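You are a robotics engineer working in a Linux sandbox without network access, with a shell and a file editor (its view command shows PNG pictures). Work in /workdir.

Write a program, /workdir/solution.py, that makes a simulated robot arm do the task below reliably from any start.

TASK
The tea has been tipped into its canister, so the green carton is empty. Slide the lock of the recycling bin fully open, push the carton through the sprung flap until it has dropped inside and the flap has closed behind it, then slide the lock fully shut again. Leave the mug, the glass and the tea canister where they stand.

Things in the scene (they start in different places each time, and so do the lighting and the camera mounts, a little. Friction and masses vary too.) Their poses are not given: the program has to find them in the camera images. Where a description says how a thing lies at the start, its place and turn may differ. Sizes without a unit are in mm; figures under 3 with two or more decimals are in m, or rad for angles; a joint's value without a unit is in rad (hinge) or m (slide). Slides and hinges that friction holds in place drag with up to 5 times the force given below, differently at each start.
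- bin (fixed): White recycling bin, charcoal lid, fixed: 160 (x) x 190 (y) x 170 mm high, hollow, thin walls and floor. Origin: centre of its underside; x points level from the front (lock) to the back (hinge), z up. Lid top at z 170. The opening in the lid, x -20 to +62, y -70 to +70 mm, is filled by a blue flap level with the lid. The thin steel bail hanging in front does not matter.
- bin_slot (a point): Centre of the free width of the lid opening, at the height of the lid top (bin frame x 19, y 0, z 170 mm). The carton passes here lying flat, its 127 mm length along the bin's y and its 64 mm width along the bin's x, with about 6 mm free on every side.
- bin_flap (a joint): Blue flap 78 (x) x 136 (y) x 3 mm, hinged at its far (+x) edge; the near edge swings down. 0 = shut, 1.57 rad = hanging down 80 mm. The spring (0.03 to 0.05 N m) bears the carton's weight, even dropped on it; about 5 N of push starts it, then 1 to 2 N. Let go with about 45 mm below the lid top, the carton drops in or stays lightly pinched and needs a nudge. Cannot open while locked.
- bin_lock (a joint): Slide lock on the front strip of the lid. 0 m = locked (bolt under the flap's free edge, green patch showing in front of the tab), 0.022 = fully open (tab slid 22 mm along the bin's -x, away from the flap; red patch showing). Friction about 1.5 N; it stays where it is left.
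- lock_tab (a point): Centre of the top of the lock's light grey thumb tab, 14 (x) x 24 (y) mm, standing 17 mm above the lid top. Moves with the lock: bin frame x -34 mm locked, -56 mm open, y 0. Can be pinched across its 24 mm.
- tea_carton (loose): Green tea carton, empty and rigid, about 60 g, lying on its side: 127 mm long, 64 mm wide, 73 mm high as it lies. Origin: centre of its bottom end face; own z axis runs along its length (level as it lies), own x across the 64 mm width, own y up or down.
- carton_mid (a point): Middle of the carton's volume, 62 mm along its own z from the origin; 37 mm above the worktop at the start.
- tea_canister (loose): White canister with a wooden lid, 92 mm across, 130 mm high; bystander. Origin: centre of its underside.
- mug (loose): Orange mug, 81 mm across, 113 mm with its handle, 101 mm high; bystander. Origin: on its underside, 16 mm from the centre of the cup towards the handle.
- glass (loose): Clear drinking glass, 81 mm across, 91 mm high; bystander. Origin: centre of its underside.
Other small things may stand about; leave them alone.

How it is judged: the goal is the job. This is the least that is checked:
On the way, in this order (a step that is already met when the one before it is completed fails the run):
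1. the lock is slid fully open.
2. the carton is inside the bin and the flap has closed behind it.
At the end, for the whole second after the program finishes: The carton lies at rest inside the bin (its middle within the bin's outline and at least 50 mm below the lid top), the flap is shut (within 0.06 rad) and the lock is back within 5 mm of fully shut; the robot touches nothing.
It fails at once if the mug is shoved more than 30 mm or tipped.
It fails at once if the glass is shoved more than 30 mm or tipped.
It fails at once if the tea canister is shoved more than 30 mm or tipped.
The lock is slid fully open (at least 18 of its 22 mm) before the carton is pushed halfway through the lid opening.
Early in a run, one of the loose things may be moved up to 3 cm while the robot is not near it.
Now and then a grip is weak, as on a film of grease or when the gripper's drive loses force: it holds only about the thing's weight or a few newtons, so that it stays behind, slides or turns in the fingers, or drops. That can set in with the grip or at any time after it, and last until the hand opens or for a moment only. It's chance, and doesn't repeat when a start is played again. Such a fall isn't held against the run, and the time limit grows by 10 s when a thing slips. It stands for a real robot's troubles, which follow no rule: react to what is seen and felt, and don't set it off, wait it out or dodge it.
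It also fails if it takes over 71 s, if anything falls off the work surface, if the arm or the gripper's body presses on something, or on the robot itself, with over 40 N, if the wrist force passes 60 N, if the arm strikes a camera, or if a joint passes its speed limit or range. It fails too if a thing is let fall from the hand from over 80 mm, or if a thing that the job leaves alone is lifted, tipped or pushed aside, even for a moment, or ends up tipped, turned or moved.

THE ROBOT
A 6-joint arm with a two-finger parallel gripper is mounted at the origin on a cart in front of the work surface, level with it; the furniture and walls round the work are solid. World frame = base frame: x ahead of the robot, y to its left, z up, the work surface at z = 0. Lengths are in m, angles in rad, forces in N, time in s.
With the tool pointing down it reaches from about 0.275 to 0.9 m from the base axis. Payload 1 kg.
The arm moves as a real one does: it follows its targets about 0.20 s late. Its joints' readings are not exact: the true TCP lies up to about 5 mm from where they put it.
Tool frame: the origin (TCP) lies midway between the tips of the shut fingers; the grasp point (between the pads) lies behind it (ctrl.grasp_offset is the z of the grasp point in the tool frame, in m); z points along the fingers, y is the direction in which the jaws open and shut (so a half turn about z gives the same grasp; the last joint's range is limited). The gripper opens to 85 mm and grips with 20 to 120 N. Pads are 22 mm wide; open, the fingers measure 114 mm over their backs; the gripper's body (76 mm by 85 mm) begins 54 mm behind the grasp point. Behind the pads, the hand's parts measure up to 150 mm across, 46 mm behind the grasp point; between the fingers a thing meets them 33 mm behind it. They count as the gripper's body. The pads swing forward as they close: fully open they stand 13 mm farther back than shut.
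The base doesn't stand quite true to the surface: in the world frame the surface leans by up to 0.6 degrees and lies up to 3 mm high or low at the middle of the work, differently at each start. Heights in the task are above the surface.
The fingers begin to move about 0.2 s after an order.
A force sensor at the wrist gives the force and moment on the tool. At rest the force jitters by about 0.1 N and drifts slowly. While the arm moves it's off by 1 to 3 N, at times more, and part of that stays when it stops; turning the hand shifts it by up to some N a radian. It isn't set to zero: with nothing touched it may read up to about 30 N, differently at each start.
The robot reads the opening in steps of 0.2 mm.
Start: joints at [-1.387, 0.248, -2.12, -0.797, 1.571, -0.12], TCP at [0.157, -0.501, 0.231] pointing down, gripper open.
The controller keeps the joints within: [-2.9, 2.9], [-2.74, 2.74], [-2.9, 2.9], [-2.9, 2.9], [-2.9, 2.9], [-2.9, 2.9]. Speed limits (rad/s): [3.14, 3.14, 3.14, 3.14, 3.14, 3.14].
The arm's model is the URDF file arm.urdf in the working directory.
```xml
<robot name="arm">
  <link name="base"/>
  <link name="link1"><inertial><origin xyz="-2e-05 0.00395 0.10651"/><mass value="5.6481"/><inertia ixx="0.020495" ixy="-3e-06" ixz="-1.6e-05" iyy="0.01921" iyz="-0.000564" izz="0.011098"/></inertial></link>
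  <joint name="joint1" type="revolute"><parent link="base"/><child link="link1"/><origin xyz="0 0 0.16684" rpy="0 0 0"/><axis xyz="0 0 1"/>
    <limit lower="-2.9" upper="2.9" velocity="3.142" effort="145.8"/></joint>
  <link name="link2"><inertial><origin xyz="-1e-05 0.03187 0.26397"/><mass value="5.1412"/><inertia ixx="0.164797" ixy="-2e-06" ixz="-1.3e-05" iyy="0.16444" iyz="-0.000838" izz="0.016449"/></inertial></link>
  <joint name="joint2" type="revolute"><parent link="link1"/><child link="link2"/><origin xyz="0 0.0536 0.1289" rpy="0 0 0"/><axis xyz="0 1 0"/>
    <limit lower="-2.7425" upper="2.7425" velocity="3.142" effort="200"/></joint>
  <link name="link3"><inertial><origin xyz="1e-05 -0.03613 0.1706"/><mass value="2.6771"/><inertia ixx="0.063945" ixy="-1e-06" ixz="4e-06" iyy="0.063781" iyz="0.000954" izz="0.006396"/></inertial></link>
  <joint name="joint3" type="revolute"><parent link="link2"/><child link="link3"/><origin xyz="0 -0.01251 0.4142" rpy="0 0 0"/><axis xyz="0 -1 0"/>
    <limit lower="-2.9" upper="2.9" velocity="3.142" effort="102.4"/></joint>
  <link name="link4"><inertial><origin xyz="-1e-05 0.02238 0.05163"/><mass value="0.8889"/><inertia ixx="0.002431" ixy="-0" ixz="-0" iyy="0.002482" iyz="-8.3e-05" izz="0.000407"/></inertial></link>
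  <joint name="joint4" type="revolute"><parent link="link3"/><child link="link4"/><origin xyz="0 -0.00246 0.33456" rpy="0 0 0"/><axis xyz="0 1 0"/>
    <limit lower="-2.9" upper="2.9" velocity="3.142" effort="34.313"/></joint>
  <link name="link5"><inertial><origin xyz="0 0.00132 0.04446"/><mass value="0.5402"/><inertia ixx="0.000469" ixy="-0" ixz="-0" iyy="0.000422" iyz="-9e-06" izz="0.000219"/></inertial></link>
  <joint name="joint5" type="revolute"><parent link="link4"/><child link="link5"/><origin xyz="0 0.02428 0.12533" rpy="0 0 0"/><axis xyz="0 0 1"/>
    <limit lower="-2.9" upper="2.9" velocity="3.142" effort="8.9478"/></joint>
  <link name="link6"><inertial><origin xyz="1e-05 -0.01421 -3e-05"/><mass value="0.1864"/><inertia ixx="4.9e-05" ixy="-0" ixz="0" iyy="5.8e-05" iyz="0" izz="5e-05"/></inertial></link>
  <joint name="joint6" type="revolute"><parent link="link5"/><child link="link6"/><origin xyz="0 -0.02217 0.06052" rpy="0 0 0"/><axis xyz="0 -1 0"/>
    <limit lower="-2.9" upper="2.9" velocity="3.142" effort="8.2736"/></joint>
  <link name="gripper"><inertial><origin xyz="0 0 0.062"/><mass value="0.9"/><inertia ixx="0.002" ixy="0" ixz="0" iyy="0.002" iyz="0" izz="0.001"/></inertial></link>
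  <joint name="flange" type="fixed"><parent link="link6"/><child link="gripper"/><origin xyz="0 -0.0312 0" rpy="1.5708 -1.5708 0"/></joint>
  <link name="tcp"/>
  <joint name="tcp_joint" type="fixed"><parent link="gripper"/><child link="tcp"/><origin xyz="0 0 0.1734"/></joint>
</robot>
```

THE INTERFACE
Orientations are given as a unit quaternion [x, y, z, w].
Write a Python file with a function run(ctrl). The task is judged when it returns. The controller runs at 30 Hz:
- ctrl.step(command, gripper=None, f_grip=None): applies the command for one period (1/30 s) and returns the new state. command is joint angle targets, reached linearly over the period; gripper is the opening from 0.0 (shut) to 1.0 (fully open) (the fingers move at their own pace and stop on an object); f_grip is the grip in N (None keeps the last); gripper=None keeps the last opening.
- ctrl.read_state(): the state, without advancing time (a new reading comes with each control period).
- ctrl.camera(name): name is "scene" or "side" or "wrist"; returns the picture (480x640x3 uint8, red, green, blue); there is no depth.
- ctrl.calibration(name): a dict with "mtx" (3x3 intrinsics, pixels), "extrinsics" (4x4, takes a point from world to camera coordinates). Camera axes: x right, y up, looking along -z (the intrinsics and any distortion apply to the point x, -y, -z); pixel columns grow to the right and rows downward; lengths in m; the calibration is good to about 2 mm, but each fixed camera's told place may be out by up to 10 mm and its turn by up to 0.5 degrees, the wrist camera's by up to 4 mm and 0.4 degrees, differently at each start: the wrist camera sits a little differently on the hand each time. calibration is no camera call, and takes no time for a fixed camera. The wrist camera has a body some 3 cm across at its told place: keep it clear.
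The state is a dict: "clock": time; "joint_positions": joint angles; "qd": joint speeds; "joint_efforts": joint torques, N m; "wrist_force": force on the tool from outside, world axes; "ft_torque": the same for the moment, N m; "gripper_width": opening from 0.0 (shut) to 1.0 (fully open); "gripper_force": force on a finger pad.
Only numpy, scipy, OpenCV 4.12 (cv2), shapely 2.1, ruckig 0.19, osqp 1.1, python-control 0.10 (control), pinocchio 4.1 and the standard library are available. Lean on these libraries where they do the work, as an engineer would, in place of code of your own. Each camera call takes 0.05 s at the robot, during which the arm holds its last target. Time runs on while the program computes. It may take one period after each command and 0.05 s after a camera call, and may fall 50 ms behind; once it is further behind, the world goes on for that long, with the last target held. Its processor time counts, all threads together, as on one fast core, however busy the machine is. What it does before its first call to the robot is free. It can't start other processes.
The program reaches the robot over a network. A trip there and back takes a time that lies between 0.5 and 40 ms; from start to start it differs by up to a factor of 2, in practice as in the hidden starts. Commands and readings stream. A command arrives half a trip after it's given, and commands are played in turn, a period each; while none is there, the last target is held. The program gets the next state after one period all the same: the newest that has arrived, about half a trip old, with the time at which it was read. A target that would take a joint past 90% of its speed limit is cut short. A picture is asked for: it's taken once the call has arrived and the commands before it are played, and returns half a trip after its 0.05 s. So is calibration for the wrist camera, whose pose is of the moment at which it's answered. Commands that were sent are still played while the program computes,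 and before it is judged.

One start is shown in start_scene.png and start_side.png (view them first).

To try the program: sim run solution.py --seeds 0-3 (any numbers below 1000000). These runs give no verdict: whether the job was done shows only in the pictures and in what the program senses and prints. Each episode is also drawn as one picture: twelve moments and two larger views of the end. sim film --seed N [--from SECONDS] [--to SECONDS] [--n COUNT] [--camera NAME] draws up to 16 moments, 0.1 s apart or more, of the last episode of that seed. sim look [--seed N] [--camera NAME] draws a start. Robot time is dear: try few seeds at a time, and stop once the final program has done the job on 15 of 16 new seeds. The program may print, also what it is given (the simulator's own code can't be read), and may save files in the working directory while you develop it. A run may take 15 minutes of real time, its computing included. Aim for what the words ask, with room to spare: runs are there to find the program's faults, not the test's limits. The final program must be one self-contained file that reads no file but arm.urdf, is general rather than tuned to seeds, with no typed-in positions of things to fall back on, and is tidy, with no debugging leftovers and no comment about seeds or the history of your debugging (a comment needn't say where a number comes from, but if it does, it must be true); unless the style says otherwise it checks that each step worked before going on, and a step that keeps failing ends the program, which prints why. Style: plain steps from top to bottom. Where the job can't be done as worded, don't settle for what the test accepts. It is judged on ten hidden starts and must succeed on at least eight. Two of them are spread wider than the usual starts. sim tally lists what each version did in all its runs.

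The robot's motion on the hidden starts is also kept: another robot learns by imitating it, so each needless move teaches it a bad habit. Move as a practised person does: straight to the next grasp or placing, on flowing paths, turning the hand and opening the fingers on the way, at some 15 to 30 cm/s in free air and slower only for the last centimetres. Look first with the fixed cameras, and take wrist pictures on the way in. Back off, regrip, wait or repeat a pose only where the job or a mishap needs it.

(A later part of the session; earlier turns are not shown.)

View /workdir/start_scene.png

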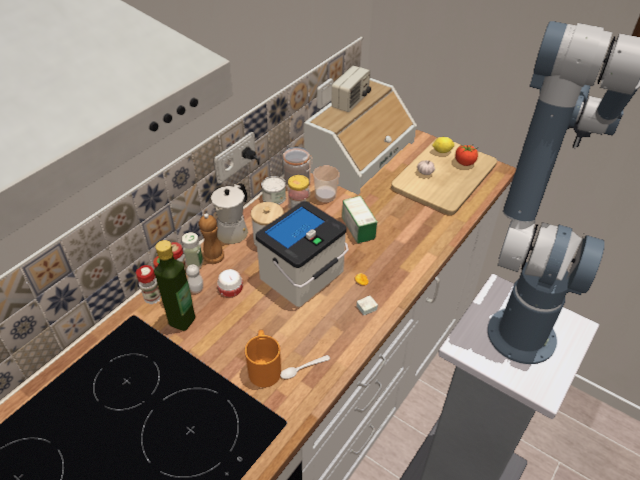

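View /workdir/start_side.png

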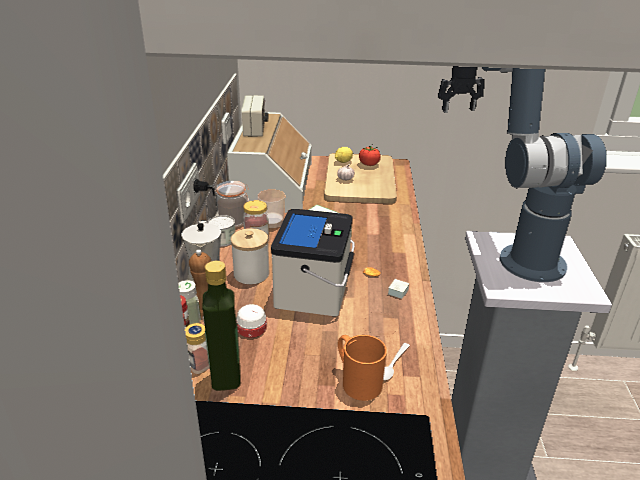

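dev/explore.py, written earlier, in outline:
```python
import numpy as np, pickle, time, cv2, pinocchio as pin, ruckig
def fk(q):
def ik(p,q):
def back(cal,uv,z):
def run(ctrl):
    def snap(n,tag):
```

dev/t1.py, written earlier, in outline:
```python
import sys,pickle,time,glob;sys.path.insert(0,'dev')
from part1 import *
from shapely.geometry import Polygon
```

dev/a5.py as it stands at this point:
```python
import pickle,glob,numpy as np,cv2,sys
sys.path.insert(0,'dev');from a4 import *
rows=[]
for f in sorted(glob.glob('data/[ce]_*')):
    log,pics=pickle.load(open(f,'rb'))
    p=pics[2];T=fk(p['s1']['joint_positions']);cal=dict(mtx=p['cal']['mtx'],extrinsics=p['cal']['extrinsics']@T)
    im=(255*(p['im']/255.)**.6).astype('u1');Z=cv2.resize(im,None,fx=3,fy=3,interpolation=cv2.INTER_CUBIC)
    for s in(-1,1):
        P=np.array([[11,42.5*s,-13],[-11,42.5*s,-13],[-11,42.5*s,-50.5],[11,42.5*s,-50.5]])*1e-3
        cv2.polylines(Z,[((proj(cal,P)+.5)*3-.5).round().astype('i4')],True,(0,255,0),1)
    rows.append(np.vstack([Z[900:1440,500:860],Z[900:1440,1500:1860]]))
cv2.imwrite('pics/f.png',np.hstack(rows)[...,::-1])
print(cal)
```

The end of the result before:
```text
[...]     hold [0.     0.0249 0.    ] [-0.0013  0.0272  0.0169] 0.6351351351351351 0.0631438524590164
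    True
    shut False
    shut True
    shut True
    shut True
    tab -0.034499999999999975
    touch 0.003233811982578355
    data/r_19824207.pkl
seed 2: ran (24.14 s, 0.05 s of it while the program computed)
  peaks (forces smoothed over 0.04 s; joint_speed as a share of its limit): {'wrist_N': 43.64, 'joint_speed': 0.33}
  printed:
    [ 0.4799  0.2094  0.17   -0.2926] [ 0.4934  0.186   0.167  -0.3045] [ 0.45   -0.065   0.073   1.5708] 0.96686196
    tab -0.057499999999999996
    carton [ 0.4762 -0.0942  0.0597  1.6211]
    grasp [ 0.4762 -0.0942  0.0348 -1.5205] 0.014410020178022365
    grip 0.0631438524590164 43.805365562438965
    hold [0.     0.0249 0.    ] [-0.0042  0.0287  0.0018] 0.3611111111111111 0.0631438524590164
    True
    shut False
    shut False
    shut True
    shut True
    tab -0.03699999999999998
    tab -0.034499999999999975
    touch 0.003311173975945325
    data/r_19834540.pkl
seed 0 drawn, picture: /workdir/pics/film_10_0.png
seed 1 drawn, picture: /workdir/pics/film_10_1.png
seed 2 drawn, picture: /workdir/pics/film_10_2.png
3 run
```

```bash
cd /workdir; cat > dev/plot.py <<'E'
import sys,pickle,numpy as np,cv2,matplotlib;matplotlib.use('Agg');import matplotlib.pyplot as plt
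sys.path.insert(0,'dev');from explore import fk
fs=sys.argv[1:];fig,ax=plt.subplots(4,len(fs),figsize=(max(12,6.5*len(fs)),12),squeeze=False,sharex='col');rows=[]
for k,f in enumerate(fs):
    log,pics=pickle.load(open(f,'rb'));t=np.array([s['clock'] for _,_,s in log]);P=np.array([fk(s['joint_positions'])[:3,3] for _,_,s in log]);C=np.array([fk(q)[:3,3] for q,_,s in log])
    ax[0,k].plot(t,P);ax[0,k].plot(t,C,':');ax[1,k].plot(t[1:],np.linalg.norm(np.diff(P,axis=0),axis=1)/np.diff(t))
    F=np.array([s['wrist_force'] for _,_,s in log]);ax[2,k].plot(t,F-F[0]);ax[3,k].plot(t,[s['gripper_width']*85 for _,_,s in log]);ax[3,k].plot(t,[s['gripper_force'] for _,_,s in log])
    for p in pics: ax[1,k].axvline(p[0]['clock'],c='r',lw=.5)
    for a in ax[:,k]:a.grid()
    for p in pics[2:]:
        im=cv2.resize(p[1],(384,288),interpolation=cv2.INTER_AREA);cv2.putText(im,'%d %.1f'%(k,p[0]['clock']),(2,18),0,.6,(255,0,255),2);rows.append(im)
plt.tight_layout();plt.savefig('pics/plot.png',dpi=95)
rows+=[rows[0]*0]*(-len(rows)%5);cv2.imwrite('pics/views.png',np.vstack([np.hstack(rows[i:i+5]) for i in range(0,len(rows),5)])[...,::-1])
E
python3 dev/plot.py data/r_19827903.pkl data/r_19824207.pkl data/r_19834540.pkl
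```

View /workdir/pics/plot.png

View /workdir/pics/views.png

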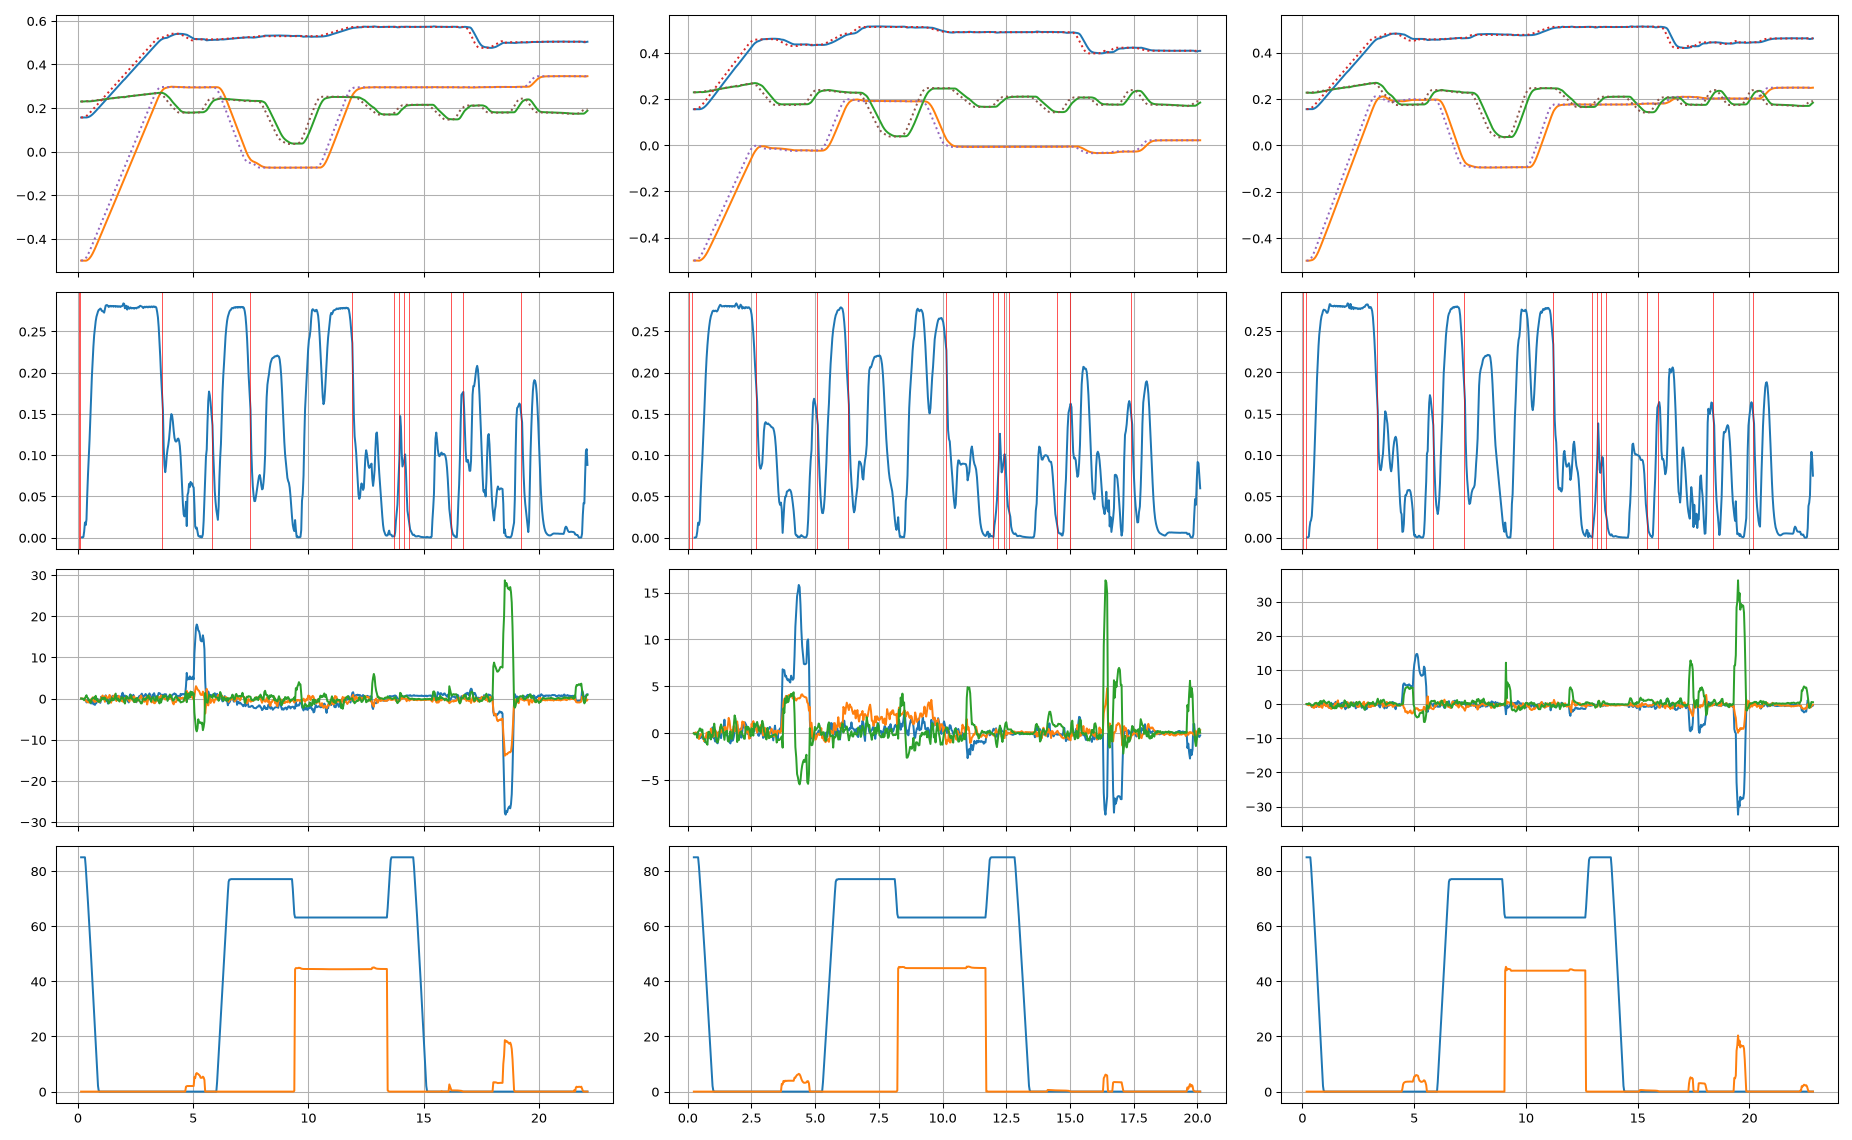

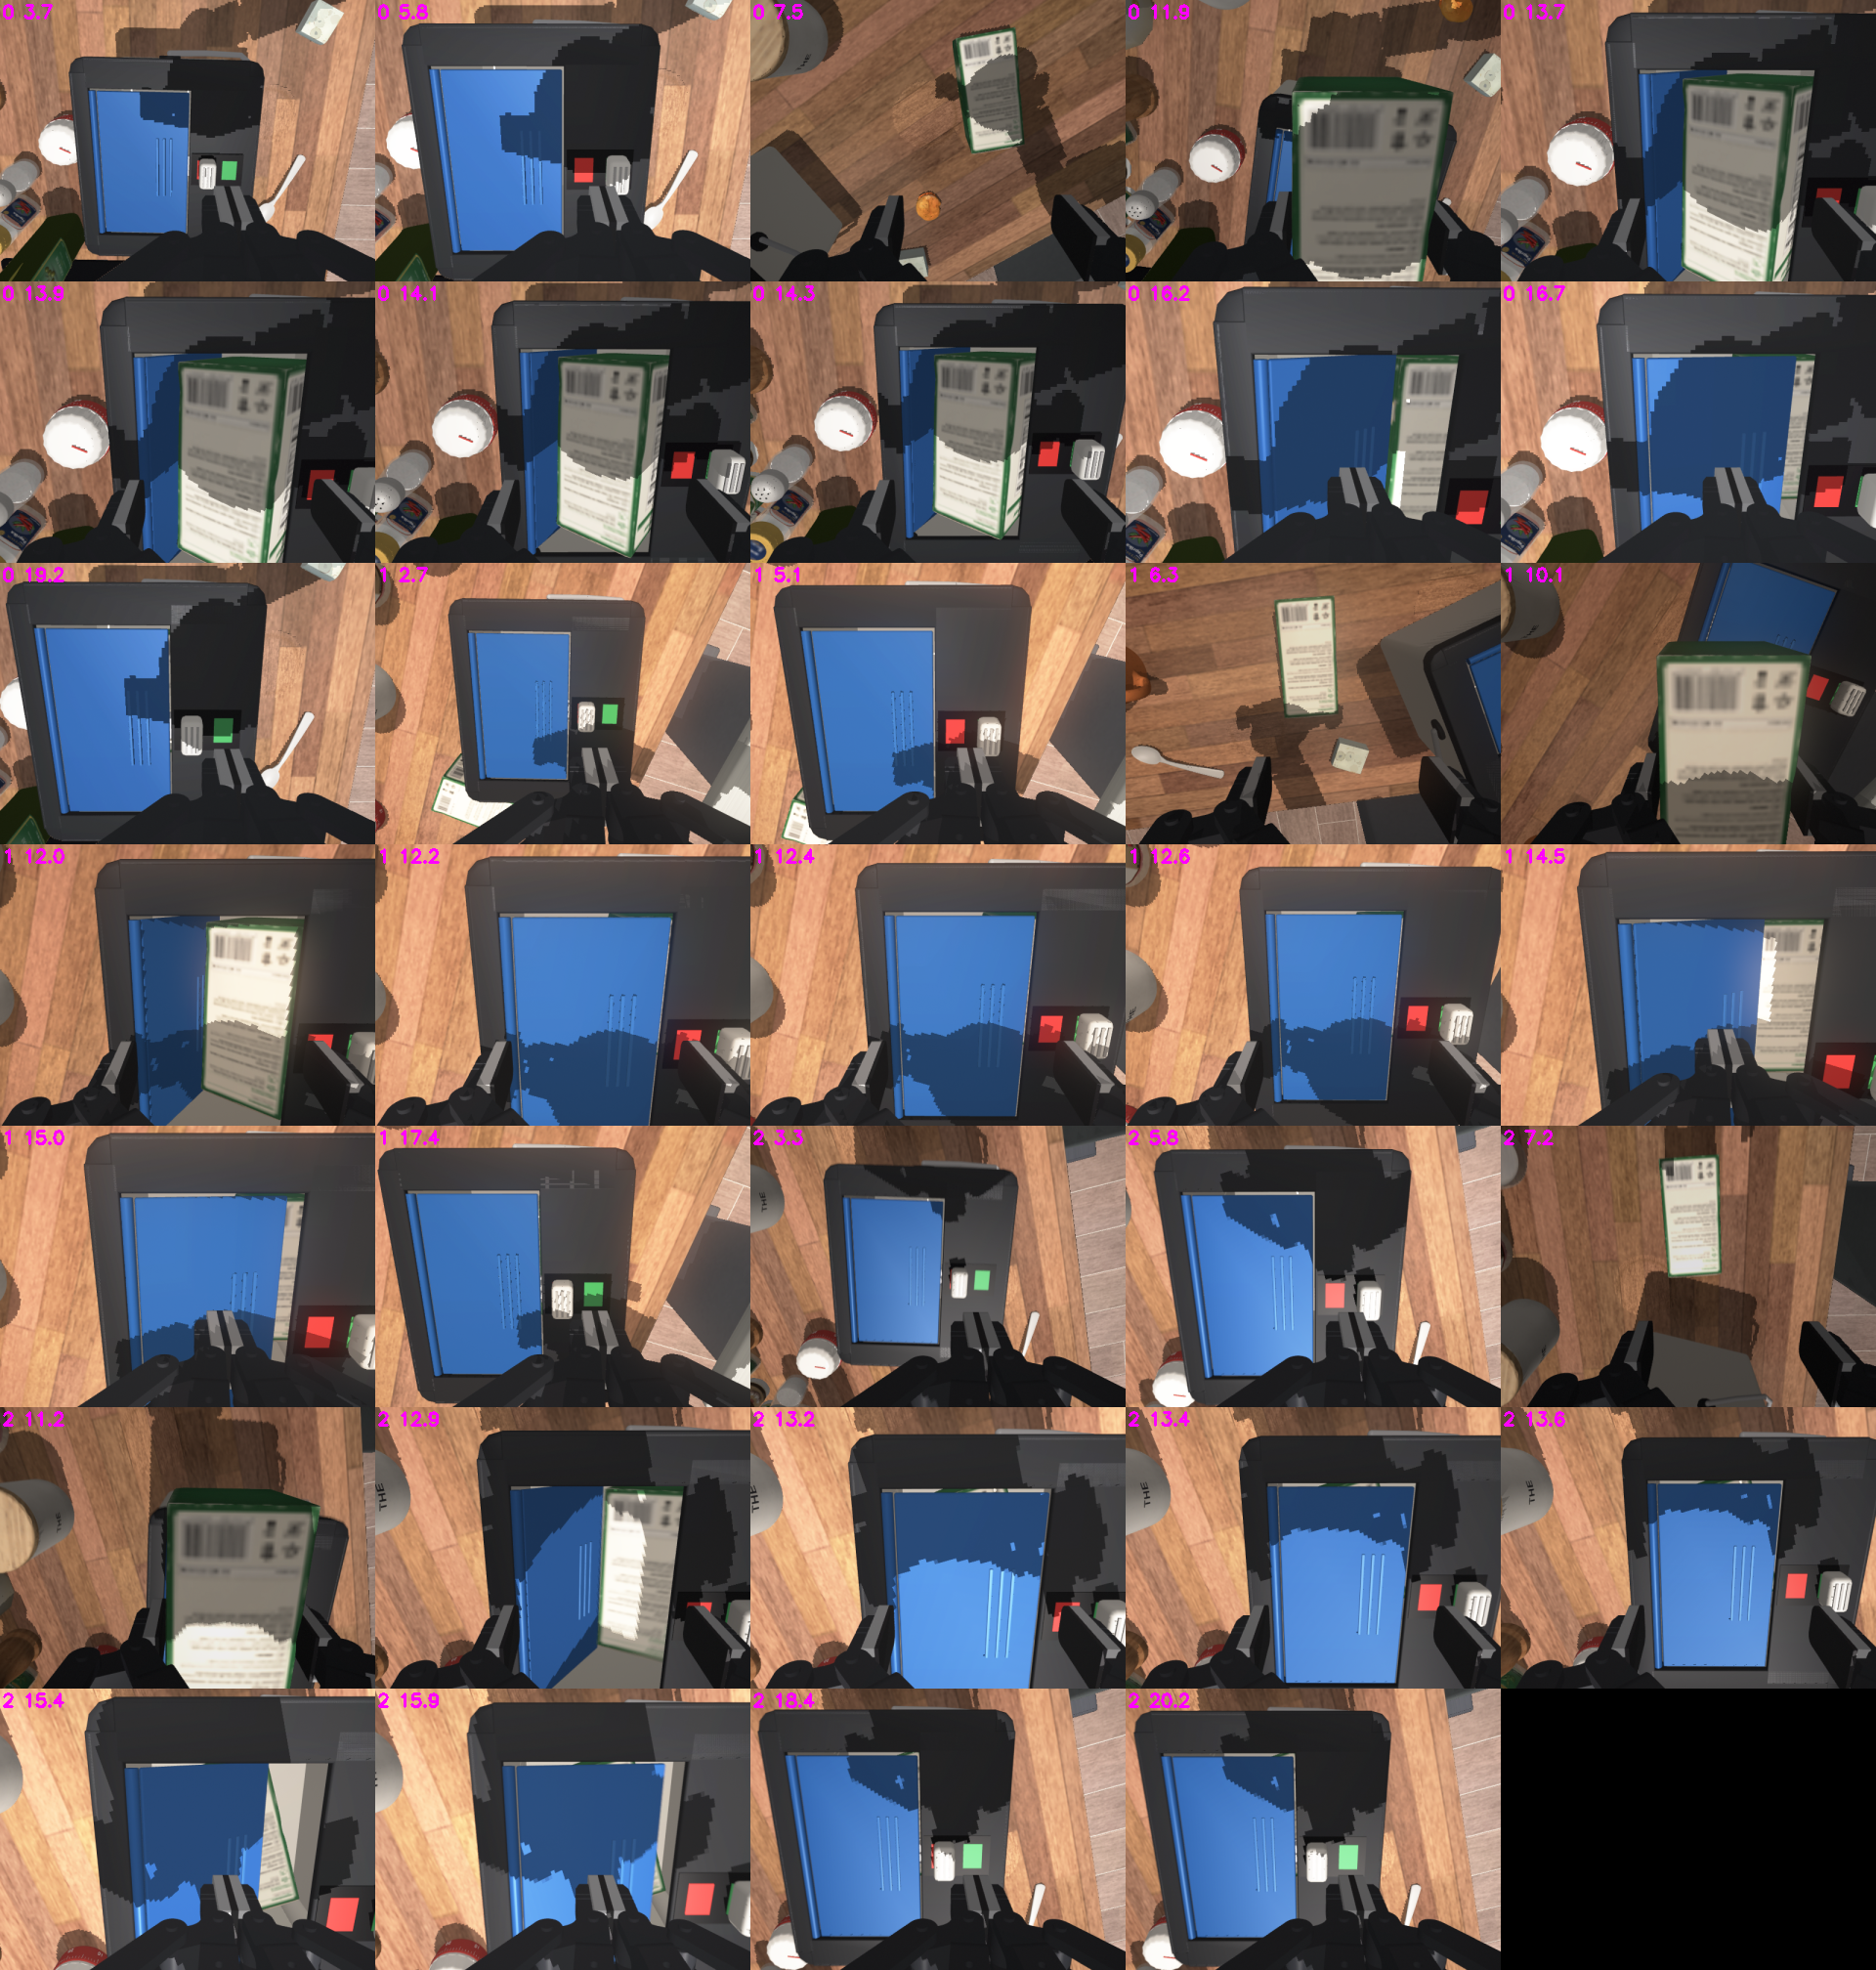

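```bash
cd /workdir; cat > dev/t4.py <<'E'
import sys;sys.path.insert(0,'dev')
exec(open('dev/part1.py').read()+open('dev/part2.py').read())
import pickle;from explore import fk;from t1 import draw
np.set_printoptions(precision=4,suppress=True,linewidth=150)
rows=[]
for f,b,c in (('data/r_19827903.pkl',.1719,[.5297,-.0733,0,2.7159]),('data/r_19824207.pkl',.1684,[.5136,.1917,0,-.0943]),('data/r_19834540.pkl',.167,[.4762,-.0942,0,1.6211])):
    log,pics=pickle.load(open(f,'rb'));v=View(*pics[4][1:]);z=b+.003-.097
    c=np.array(c);c[2]=z
    p,sh=fit_outline(v,greenness(v),lambda p:place(np.r_[p[:2],z,p[2]],box([p[3],p[4],.073])),np.r_[c[[0,1,3]],.125,.062],np.zeros(5),(16,6,3),.06);print(p,sh)
    o=(v.project(c[:3])-[100,130]).astype(int).clip(0);T=cv2.resize(v.image[o[1]:o[1]+260,o[0]:o[0]+200],None,fx=3,fy=3,interpolation=cv2.INTER_CUBIC);draw(T,v,place(np.r_[p[:2],z,p[2]],box([p[3],p[4],.073])),3,o)
    v=View(*pics[5][1:]);H=v.image[:,140:600];rows.append(np.vstack([T,cv2.resize(H,(600,626))]))
cv2.imwrite('pics/f.png',np.hstack(rows)[...,::-1])
E
python3 dev/t4.py
```

View /workdir/pics/f.png

```text
[ 0.534  -0.0722  2.7015  0.1208  0.0588] 1.0
[ 0.5151  0.1895 -0.1012  0.1223  0.0589] 1.0
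[ 0.4763 -0.0961  1.5952  0.1219  0.0586] 0.9875
```

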